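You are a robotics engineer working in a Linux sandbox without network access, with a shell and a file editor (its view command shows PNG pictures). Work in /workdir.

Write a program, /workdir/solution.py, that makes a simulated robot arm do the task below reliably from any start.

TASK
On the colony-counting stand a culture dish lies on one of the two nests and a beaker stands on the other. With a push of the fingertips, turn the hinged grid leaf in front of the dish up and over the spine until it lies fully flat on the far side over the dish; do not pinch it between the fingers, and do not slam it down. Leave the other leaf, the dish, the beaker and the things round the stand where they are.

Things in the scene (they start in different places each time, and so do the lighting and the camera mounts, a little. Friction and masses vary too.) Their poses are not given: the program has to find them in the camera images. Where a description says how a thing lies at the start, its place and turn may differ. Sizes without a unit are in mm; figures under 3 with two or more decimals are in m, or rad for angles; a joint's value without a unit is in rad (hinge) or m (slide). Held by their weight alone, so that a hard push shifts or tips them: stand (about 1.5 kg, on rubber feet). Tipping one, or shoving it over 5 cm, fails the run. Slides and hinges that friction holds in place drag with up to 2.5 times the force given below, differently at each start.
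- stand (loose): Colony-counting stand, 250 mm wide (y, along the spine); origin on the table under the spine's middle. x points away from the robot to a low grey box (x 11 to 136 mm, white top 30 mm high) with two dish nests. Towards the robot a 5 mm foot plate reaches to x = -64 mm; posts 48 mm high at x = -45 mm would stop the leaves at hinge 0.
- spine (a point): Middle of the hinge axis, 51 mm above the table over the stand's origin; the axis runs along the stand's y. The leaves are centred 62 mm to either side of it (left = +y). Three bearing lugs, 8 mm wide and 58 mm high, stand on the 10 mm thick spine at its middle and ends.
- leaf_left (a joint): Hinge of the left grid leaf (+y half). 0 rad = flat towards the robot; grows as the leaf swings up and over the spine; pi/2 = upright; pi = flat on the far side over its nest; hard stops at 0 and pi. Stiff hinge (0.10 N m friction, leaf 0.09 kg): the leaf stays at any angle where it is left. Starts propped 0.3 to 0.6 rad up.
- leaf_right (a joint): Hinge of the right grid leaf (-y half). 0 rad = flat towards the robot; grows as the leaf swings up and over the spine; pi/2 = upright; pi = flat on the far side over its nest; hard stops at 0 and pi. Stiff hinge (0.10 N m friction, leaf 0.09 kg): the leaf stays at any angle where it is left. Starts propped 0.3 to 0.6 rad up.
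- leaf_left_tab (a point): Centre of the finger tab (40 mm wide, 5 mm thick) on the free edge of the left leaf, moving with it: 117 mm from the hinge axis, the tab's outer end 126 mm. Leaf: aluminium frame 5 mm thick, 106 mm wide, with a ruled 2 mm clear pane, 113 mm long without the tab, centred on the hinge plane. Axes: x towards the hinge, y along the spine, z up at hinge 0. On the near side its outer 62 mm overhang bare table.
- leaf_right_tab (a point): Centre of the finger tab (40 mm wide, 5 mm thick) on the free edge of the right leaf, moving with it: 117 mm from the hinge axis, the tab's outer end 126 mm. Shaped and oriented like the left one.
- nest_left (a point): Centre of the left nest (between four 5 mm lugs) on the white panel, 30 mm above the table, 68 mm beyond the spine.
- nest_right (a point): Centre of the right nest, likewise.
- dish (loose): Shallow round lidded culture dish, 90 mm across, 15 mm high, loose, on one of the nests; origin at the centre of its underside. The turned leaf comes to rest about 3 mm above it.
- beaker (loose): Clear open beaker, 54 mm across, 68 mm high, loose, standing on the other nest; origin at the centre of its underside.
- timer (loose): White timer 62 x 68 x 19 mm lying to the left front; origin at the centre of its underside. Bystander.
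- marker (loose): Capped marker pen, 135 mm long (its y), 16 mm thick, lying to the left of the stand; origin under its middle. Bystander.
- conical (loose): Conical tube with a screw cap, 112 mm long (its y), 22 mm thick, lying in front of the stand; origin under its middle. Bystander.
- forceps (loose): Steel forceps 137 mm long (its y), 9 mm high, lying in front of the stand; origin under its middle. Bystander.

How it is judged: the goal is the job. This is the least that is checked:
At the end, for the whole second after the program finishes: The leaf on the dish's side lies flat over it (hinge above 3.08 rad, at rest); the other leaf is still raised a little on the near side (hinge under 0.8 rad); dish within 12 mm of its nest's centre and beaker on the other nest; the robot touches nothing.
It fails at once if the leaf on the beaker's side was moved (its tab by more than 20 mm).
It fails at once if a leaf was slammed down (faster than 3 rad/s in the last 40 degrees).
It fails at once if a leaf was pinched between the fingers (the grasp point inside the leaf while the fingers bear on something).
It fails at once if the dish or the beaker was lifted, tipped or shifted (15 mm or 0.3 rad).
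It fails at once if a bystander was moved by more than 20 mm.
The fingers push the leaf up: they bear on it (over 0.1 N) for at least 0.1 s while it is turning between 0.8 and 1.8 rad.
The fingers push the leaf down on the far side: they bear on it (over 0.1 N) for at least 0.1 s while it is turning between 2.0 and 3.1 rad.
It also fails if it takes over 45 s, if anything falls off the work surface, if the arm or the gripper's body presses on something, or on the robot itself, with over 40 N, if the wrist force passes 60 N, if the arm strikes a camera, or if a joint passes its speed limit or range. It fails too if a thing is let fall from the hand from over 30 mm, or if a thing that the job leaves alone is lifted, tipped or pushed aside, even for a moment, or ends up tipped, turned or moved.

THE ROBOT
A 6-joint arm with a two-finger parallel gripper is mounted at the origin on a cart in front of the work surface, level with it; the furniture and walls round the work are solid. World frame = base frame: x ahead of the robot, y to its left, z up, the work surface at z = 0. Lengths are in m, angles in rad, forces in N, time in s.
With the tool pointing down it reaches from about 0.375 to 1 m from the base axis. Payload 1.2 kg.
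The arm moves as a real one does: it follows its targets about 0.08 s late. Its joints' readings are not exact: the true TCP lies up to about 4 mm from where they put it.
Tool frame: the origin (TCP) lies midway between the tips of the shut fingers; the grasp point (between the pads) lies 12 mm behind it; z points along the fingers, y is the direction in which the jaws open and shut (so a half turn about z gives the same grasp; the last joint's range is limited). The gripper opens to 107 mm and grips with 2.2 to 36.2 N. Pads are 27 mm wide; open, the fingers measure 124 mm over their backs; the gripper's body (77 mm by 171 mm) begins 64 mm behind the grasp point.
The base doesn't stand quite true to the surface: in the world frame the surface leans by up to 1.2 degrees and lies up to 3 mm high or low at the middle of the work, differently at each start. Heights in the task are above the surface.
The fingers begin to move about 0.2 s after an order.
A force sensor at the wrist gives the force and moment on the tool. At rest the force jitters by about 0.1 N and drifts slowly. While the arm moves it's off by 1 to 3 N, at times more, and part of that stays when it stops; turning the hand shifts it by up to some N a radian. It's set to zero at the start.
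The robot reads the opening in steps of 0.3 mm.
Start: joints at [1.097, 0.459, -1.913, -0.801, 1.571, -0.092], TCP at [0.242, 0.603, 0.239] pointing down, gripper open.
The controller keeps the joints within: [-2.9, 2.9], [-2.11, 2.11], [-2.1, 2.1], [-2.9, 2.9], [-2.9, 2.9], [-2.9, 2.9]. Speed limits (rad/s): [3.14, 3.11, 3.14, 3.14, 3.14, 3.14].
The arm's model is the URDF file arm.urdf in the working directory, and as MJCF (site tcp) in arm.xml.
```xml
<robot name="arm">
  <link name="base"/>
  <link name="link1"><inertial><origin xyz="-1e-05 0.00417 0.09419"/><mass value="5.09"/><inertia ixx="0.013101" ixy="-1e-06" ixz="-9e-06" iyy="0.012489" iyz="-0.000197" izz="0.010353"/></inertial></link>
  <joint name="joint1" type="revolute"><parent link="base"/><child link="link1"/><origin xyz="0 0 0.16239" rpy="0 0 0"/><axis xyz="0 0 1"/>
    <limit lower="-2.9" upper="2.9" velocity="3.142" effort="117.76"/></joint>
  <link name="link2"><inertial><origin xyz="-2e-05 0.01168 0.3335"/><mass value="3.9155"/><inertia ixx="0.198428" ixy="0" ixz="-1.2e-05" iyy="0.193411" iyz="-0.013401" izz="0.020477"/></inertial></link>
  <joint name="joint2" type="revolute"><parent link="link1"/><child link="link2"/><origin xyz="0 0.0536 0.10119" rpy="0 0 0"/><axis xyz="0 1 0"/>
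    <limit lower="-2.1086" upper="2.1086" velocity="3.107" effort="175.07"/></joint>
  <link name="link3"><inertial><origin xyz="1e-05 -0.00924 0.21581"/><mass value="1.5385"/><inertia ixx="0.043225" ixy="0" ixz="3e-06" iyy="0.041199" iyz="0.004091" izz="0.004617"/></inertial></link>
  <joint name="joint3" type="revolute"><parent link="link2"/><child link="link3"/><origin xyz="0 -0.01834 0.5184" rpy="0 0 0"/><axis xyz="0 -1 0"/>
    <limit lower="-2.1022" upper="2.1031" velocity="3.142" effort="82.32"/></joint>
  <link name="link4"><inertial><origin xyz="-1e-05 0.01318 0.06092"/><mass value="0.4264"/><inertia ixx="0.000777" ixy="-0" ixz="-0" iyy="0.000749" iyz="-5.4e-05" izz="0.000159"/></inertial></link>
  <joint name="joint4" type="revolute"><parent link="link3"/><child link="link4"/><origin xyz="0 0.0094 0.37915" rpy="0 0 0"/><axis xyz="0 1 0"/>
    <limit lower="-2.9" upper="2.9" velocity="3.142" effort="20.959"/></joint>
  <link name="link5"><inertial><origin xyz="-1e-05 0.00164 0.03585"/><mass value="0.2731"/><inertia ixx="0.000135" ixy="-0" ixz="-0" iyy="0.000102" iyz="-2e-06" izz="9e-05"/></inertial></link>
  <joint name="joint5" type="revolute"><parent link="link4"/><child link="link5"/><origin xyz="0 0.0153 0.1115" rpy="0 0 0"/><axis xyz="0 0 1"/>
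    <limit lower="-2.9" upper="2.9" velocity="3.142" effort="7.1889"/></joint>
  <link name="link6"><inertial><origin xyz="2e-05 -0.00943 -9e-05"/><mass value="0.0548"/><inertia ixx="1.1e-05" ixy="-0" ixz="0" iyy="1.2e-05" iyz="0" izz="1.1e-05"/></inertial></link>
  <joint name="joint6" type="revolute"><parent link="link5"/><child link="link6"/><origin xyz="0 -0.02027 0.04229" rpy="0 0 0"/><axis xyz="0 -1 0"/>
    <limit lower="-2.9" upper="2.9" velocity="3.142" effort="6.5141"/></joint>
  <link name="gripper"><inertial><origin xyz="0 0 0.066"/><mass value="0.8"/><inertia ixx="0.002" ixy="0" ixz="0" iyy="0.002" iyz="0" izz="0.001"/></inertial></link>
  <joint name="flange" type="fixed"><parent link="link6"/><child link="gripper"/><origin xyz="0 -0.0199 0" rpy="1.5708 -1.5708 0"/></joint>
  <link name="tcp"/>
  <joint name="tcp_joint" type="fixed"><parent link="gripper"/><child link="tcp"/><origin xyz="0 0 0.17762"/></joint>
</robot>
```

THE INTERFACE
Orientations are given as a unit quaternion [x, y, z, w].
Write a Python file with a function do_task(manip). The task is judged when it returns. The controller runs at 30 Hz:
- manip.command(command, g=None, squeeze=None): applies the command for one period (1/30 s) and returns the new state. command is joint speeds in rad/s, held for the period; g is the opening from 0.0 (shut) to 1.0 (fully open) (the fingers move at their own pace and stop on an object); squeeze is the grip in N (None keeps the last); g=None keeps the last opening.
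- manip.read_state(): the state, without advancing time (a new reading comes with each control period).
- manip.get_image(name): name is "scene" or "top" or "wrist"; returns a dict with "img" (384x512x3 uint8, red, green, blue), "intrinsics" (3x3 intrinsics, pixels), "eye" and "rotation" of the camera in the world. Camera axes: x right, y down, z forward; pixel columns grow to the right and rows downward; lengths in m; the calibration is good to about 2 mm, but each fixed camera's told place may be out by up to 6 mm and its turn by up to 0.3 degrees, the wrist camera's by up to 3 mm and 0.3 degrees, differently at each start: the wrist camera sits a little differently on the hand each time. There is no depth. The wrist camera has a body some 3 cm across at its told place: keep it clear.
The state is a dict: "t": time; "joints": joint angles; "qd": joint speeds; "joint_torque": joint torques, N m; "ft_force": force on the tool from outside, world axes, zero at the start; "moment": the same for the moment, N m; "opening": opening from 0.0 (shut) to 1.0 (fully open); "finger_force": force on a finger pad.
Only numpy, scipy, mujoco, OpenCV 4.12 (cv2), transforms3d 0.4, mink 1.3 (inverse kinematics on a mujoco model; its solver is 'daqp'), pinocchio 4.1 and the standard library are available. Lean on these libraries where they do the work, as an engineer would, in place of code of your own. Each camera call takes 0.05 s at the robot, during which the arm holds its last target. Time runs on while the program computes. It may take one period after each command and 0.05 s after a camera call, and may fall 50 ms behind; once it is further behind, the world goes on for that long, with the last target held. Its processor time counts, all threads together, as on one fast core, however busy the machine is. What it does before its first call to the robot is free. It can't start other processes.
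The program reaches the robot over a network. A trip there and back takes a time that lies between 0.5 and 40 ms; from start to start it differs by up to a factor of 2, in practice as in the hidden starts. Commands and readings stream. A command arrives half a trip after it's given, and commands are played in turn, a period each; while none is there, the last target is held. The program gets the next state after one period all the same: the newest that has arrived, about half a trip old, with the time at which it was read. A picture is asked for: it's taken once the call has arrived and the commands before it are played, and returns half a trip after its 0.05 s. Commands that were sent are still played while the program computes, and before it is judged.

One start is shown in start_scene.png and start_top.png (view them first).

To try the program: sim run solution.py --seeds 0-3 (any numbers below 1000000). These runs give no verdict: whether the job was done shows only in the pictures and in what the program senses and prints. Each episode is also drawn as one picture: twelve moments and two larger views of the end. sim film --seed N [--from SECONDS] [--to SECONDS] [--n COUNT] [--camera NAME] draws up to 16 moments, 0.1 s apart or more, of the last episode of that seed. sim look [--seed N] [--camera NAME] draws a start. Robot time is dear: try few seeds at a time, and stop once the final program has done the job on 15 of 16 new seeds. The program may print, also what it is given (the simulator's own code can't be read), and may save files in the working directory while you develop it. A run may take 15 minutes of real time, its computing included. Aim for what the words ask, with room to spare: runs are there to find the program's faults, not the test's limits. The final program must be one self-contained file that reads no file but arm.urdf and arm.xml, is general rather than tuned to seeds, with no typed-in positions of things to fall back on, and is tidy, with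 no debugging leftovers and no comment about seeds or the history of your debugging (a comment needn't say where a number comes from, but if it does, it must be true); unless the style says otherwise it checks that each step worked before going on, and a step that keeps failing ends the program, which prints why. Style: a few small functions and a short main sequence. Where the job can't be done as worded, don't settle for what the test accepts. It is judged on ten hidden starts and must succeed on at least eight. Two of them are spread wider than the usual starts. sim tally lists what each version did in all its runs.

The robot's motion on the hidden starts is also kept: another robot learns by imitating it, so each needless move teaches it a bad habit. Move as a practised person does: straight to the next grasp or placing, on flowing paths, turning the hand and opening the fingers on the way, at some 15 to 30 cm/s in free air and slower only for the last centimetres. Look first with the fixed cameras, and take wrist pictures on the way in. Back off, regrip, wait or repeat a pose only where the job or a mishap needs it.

View /workdir/start_scene.png

View /workdir/start_top.png

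```bash
cd /workdir; ls -la; cat arm.xml; sim --help; sim run --help; sim look --help; sim film --help; nproc
```

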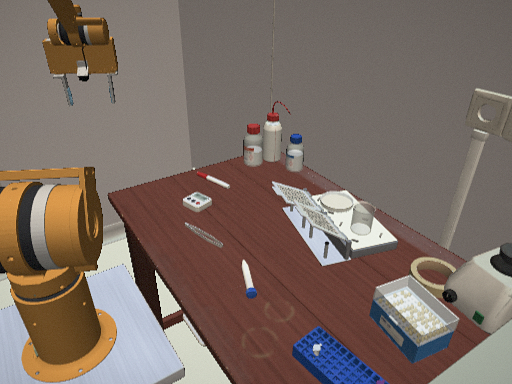

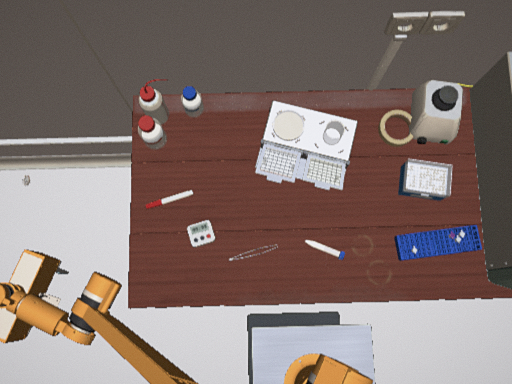

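```text
total 660
drwxr-xr-x  3 agent agent   4096 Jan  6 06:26 .
drwxr-xr-x 23 root  root    4096 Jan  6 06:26 ..
-rw-r--r--  1 agent agent   3038 Jan  1  1970 arm.urdf
-rw-r--r--  1 agent agent   2074 Jan  1  1970 arm.xml
drwxr-xr-x  2 agent agent   4096 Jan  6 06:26 pics
-rw-r--r--  1 agent agent 329119 Jan  1  1970 start_scene.png
-rw-r--r--  1 agent agent 321859 Jan  1  1970 start_top.png
<mujoco model="arm">
  <compiler angle="radian" eulerseq="XYZ"/>
  <worldbody>
    <body name="link1" pos="0 0 0.16239" euler="0 0 0">
      <joint name="joint1" axis="0 0 1" range="-2.9 2.9" armature="2.62"/>
      <inertial pos="-1e-05 0.00417 0.09419" mass="5.09" fullinertia="0.013101 0.012489 0.010353 -1e-06 -9e-06 -0.000197"/>
      <body name="link2" pos="0 0.0536 0.10119" euler="0 0 0">
        <joint name="joint2" axis="0 1 0" range="-2.1086 2.1086" armature="6.61"/>
        <inertial pos="-2e-05 0.01168 0.3335" mass="3.9155" fullinertia="0.198428 0.193411 0.020477 0 -1.2e-05 -0.013401"/>
        <body name="link3" pos="0 -0.01834 0.5184" euler="0 0 0">
          <joint name="joint3" axis="0 -1 0" range="-2.1022 2.1031" armature="0.94"/>
          <inertial pos="1e-05 -0.00924 0.21581" mass="1.5385" fullinertia="0.043225 0.041199 0.004617 0 3e-06 0.004091"/>
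          <body name="link4" pos="0 0.0094 0.37915" euler="0 0 0">
            <joint name="joint4" axis="0 1 0" range="-2.9 2.9" armature="0.122"/>
            <inertial pos="-1e-05 0.01318 0.06092" mass="0.4264" fullinertia="0.000777 0.000749 0.000159 -0 -0 -5.4e-05"/>
            <body name="link5" pos="0 0.0153 0.1115" euler="0 0 0">
              <joint name="joint5" axis="0 0 1" range="-2.9 2.9" armature="0.0224"/>
              <inertial pos="-1e-05 0.00164 0.03585" mass="0.2731" fullinertia="0.000135 0.000102 9e-05 -0 -0 -2e-06"/>
              <body name="link6" pos="0 -0.02027 0.04229" euler="0 0 0">
                <joint name="joint6" axis="0 -1 0" range="-2.9 2.9" armature="0.013"/>
                <inertial pos="2e-05 -0.00943 -9e-05" mass="0.0548" fullinertia="1.1e-05 1.2e-05 1.1e-05 -0 0 0"/>
                <body name="gripper" pos="0 -0.0199 0" euler="1.5708 -1.5708 0">
                  <inertial pos="0 0 0.066" mass="0.8" diaginertia="0.002 0.002 0.001"/>
                  <site name="tcp" pos="0 0 0.17762"/>
                </body>
              </body>
            </body>
          </body>
        </body>
      </body>
    </body>
  </worldbody>
</mujoco>usage: sim [-h] {run,look,film,tally} ...

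positional arguments:
  {run,look,film,tally}

options:
  -h, --help            show this help message and exit
usage: sim run [-h] [--seeds SEEDS] [--film] program

positional arguments:
  program

options:
  -h, --help     show this help message and exit
  --seeds SEEDS
  --film
usage: sim look [-h] [--seed SEED] [--camera CAMERA]

options:
  -h, --help       show this help message and exit
  --seed SEED
  --camera CAMERA
usage: sim film [-h] [--seed SEED] [--from START] [--to STOP] [--n N]
                [--camera CAMERA]

options:
  -h, --help       show this help message and exit
  --seed SEED
  --from START
  --to STOP
  --n N
  --camera CAMERA
4
```

```bash
cd /workdir; mkdir -p dev; cat > dev/probe.py <<'E'
import numpy as np, pickle, os, time
def do_task(manip):
    out={}
    for n in ("top","scene","wrist"):
        out[n]=manip.get_image(n)
    out['state']=manip.read_state()
    k=len([f for f in os.listdir('/workdir/dev') if f.startswith('start_')])
    pickle.dump(out,open(f'/workdir/dev/start_{k}.pkl','wb'))
    np.set_printoptions(precision=4,suppress=True)
    for n in ("top","scene","wrist"):
        print(n,{a:b for a,b in out[n].items() if a!='img'})
    print(out['state'])
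E
sim run dev/probe.py --seeds 0-1; for s in 2 3 4 5 6 7; do sim look --seed $s --camera top; done; ls pics dev
```

```text
seed 0: ran (1.47 s)
  peaks (forces smoothed over 0.04 s; joint_speed as a share of its limit): {'wrist_N': 0.02, 'joint_speed': 0.0}
  printed:
    top {'intrinsics': array([[501.7246,   0.    , 255.4717],
           [  0.    , 501.7246, 195.9124],
           [  0.    ,   0.    ,   1.    ]]), 'eye': array([0.2229, 0.1387, 1.3831]), 'rotation': array([-0.7012,  0.705 , -0.0715,  0.0782])}
    scene {'intrinsics': array([[393.4618,   0.    , 256.558 ],
           [  0.    , 393.4618, 194.1505],
           [  0.    ,   0.    ,   1.    ]]), 'eye': array([ 0.01  , -0.6048,  0.5979]), 'rotation': array([ 0.8268, -0.2598,  0.1301, -0.4817])}
    wrist {'intrinsics': array([[317.8869,   0.    , 260.5099],
           [  0.    , 317.8869, 186.3397],
           [  0.    ,   0.    ,   1.    ]]), 'eye': array([0.2562, 0.6841, 0.3962]), 'rotation': array([ 0.9712, -0.1873, -0.0276,  0.1449])}
    {'t': 0.1667, 'joints': array([ 1.0966,  0.4592, -1.9133, -0.8001,  1.5708, -0.0924]), 'qd': array([-0.    , -0.0005,  0.0029,  0.0025,  0.0015,  0.0016]), 'joint_torque': array([ -0.0722, -21.1017,   8.1007,  -1.944 ,  -0.0012,  -0.0057]), 'ft_force': array([0.1091, 0.0109, 0.0538]), 'moment': array([ 0.0044, -0.0023,  0.0013]), 'finger_force': 0.0, 'opening': 1.0011052828774825}
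seed 1: ran (1.46 s)
  peaks (forces smoothed over 0.04 s; joint_speed as a share of its limit): {'wrist_N': 0.01, 'joint_speed': 0.0}
  printed:
    top {'intrinsics': array([[501.7246,   0.    , 255.4717],
           [  0.    , 501.7246, 195.9124],
           [  0.    ,   0.    ,   1.    ]]), 'eye': array([0.245 , 0.1449, 1.3798]), 'rotation': array([-0.698 ,  0.711 , -0.0627,  0.0583])}
    scene {'intrinsics': array([[393.4618,   0.    , 256.558 ],
           [  0.    , 393.4618, 194.1505],
           [  0.    ,   0.    ,   1.    ]]), 'eye': array([ 0.0361, -0.5791,  0.6142]), 'rotation': array([ 0.8324, -0.2567,  0.1359, -0.4719])}
    wrist {'intrinsics': array([[317.8869,   0.    , 260.5099],
           [  0.    , 317.8869, 186.3397],
           [  0.    ,   0.    ,   1.    ]]), 'eye': array([0.2562, 0.6841, 0.3966]), 'rotation': array([ 0.9712, -0.1873, -0.0275,  0.1446])}
    {'t': 0.1583, 'joints': array([ 1.0966,  0.4585, -1.9133, -0.8   ,  1.5708, -0.0924]), 'qd': array([-0.001 ,  0.002 ,  0.0021, -0.0025,  0.0024,  0.0016]), 'joint_torque': array([ -0.33  , -23.1128,   8.239 ,  -1.9542,  -0.0208,   0.0124]), 'ft_force': array([ 0.0247,  0.1495, -0.057 ]), 'moment': array([-0.0057,  0.0021,  0.0006]), 'finger_force': 0.0, 'opening': 1.0011052828774825}
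2 run
picture: /workdir/pics/look_1.png
picture: /workdir/pics/look_2.png
picture: /workdir/pics/look_3.png
picture: /workdir/pics/look_4.png
picture: /workdir/pics/look_5.png
picture: /workdir/pics/look_6.png
dev:
probe.py
start_0.pkl
start_1.pkl

pics:
look_1.png
look_2.png
look_3.png
look_4.png
look_5.png
look_6.png
```

```bash
cd /workdir; python3 -c "
import cv2,numpy as np,pickle
ims=[cv2.imread(f'pics/look_{i}.png') for i in range(1,7)]
print(ims[0].shape)
cv2.imwrite('dev/a.png',np.vstack([np.hstack(ims[:3]),np.hstack(ims[3:])]))
r=[]
for k in (0,1):
  d=pickle.load(open(f'dev/start_{k}.pkl','rb'))
  r.append(np.hstack([d[n]['img'][...,::-1] for n in ('top','scene','wrist')]))
cv2.imwrite('dev/b.png',np.vstack(r))
r=[]
for k in (0,1):
  d=pickle.load(open(f'dev/start_{k}.pkl','rb'))
  r.append(np.hstack([cv2.resize(d['top']['img'][70:220,220:400,::-1],None,fx=4,fy=4,interpolation=cv2.INTER_CUBIC),cv2.resize(d['scene']['img'][150:300,240:420,::-1],None,fx=4,fy=4,interpolation=cv2.INTER_CUBIC)]))
cv2.imwrite('dev/c.png',np.vstack(r))
"
```

View /workdir/dev/a.png

View /workdir/dev/b.png

View /workdir/dev/c.png

```text
(384, 512, 3)
```

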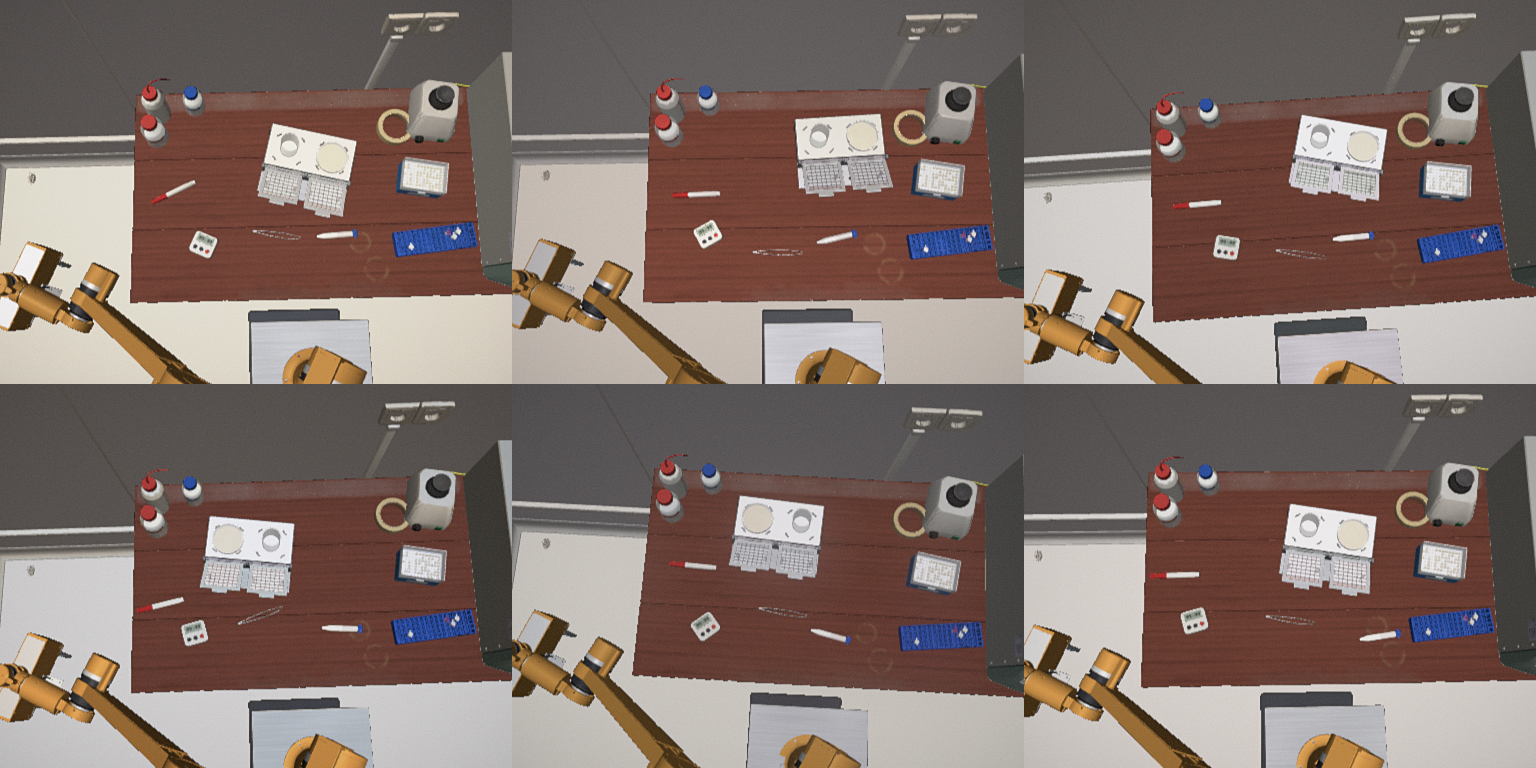

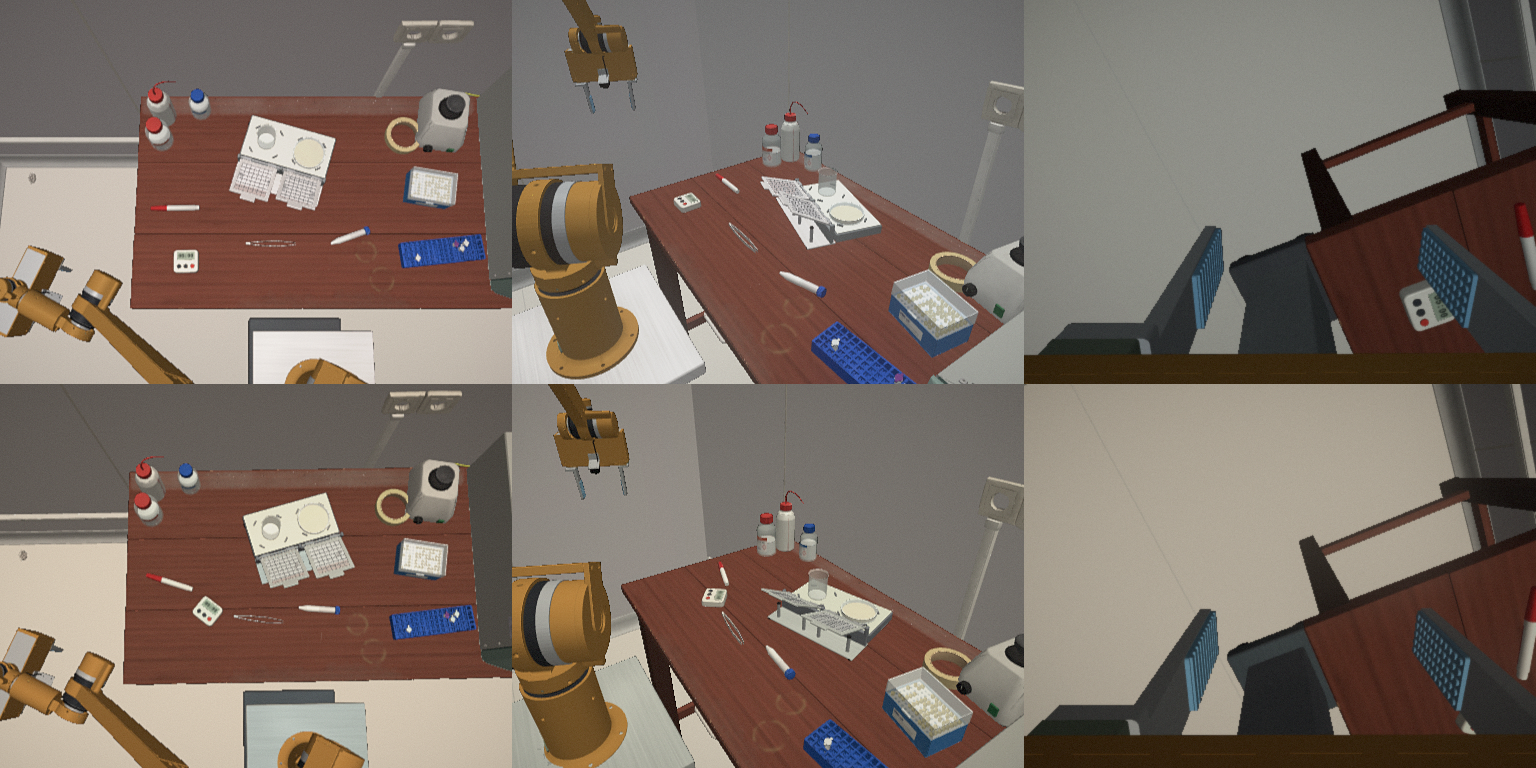

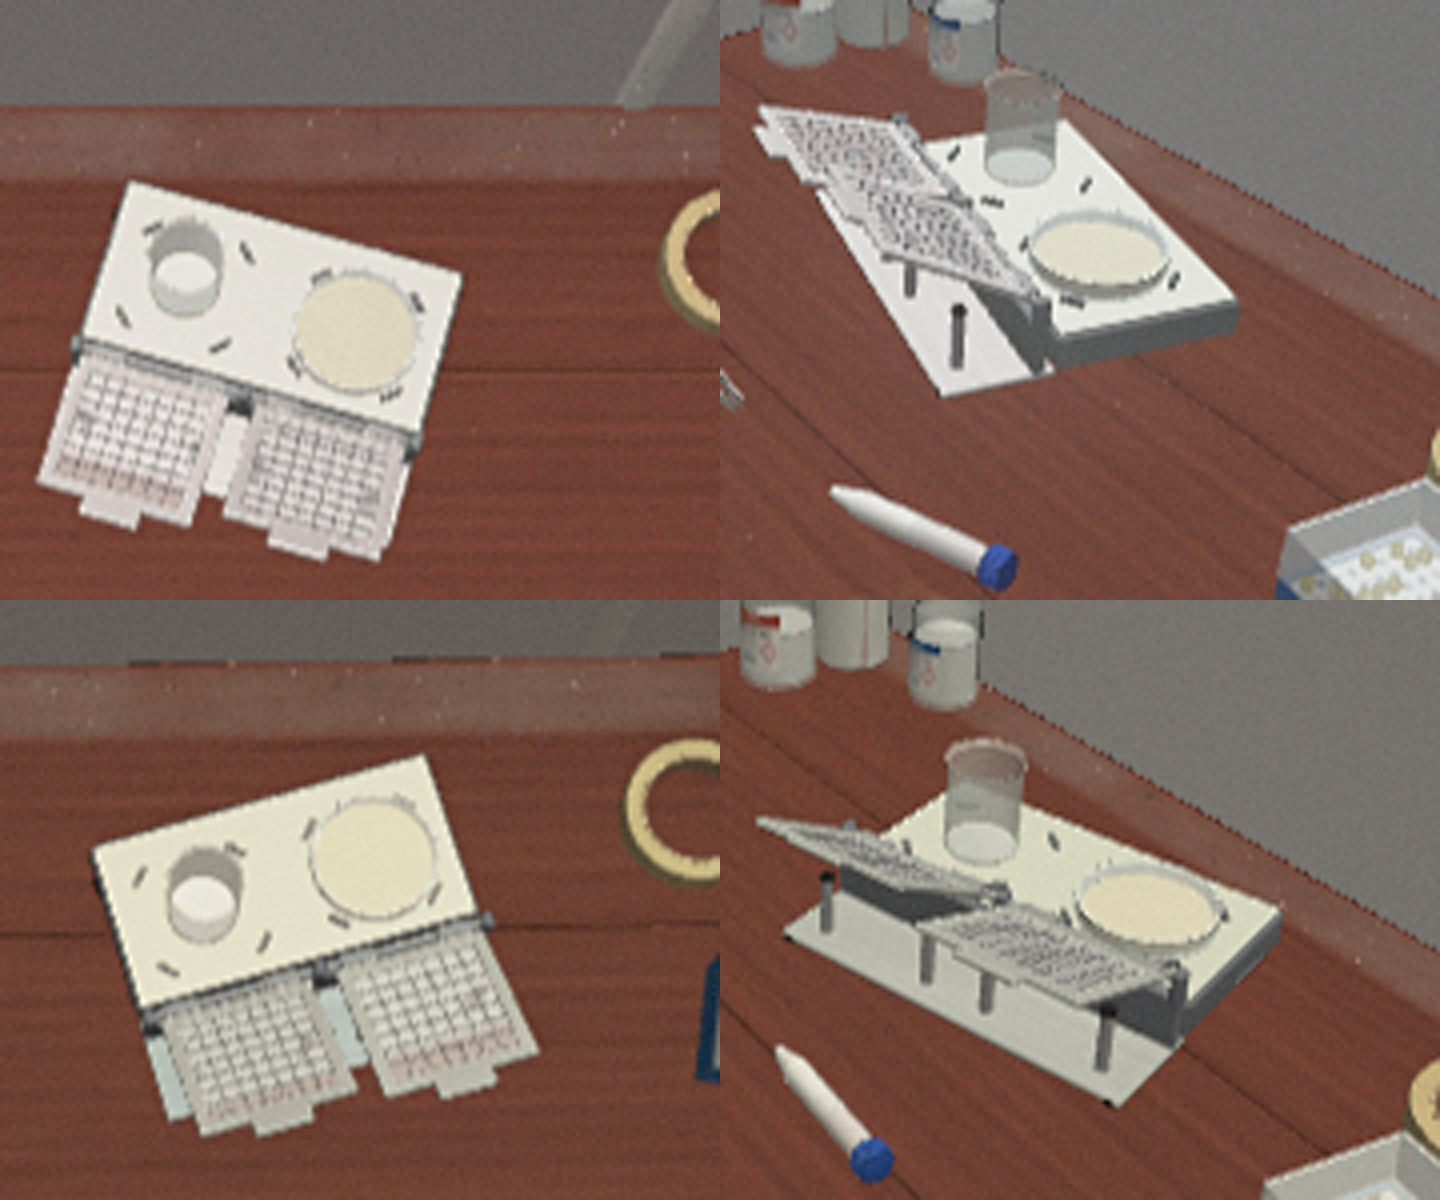

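```bash
cd /workdir; cat > dev/k.py <<'E'
import numpy as np, mujoco, pickle, cv2
from scipy.spatial.transform import Rotation as Ro
np.set_printoptions(precision=4,suppress=True)
m=mujoco.MjModel.from_xml_path('arm.xml'); d=mujoco.MjData(m)
def fk(q):
    d.qpos[:]=q; mujoco.mj_kinematics(m,d); return d.site_xpos[0].copy(), d.site_xmat[0].reshape(3,3).copy()
for k,px in ((0,(281,172)),(1,(301,168))):
    s=pickle.load(open(f'dev/start_{k}.pkl','rb'))
    p,R=fk(s['state']['joints']); w=s['wrist']
    print(p,R,R.T@(w['eye']-p),R.T@Ro.from_quat(w['rotation']).as_matrix(),sep='\n')
    t=s['top']; r=Ro.from_quat(t['rotation']).as_matrix()@np.linalg.solve(t['intrinsics'],[*px,1]); print('spine',t['eye']+r*(0.051-t['eye'][2])/r[2])
cv2.imwrite('dev/a.png',np.hstack([cv2.resize(w['img'][...,::-1],None,fx=2,fy=2),cv2.resize(s['scene']['img'][0:128,20:148,::-1],None,fx=6,fy=6,interpolation=cv2.INTER_CUBIC)]))
E
python3 dev/k.py; for s in 8 9 10 11 12 13; do sim look --seed $s --camera scene; done;python3 -c "
import cv2,numpy as np,pickle
ims=[cv2.imread(f'pics/look_{i}.png') for i in range(7,13)]
cv2.imwrite('dev/b.png',np.vstack([np.hstack(ims[:3]),np.hstack(ims[3:])]))"
```

View /workdir/dev/a.png

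View /workdir/dev/b.png

```text
[0.2421 0.6029 0.2378]
[[ 0.3726  0.928  -0.0007]
 [ 0.928  -0.3726 -0.0014]
 [-0.0016 -0.0002 -1.    ]]
[ 0.0804 -0.0172 -0.1585]
[[ 0.0008 -0.9569 -0.2903]
 [ 1.      0.0005  0.0011]
 [-0.0009 -0.2903  0.9569]]
spine [0.5762 0.0805 0.051 ]
[0.242  0.6029 0.2382]
[[ 0.3726  0.928  -0.0005]
 [ 0.928  -0.3726 -0.0009]
 [-0.001  -0.0001 -1.    ]]
[ 0.0804 -0.0172 -0.1585]
[[ 0.0008 -0.9569 -0.2903]
 [ 1.      0.0005  0.0011]
 [-0.0009 -0.2903  0.9569]]
spine [0.5496 0.0093 0.051 ]
picture: /workdir/pics/look_7.png
picture: /workdir/pics/look_8.png
picture: /workdir/pics/look_9.png
picture: /workdir/pics/look_10.png
picture: /workdir/pics/look_11.png
picture: /workdir/pics/look_12.png
```

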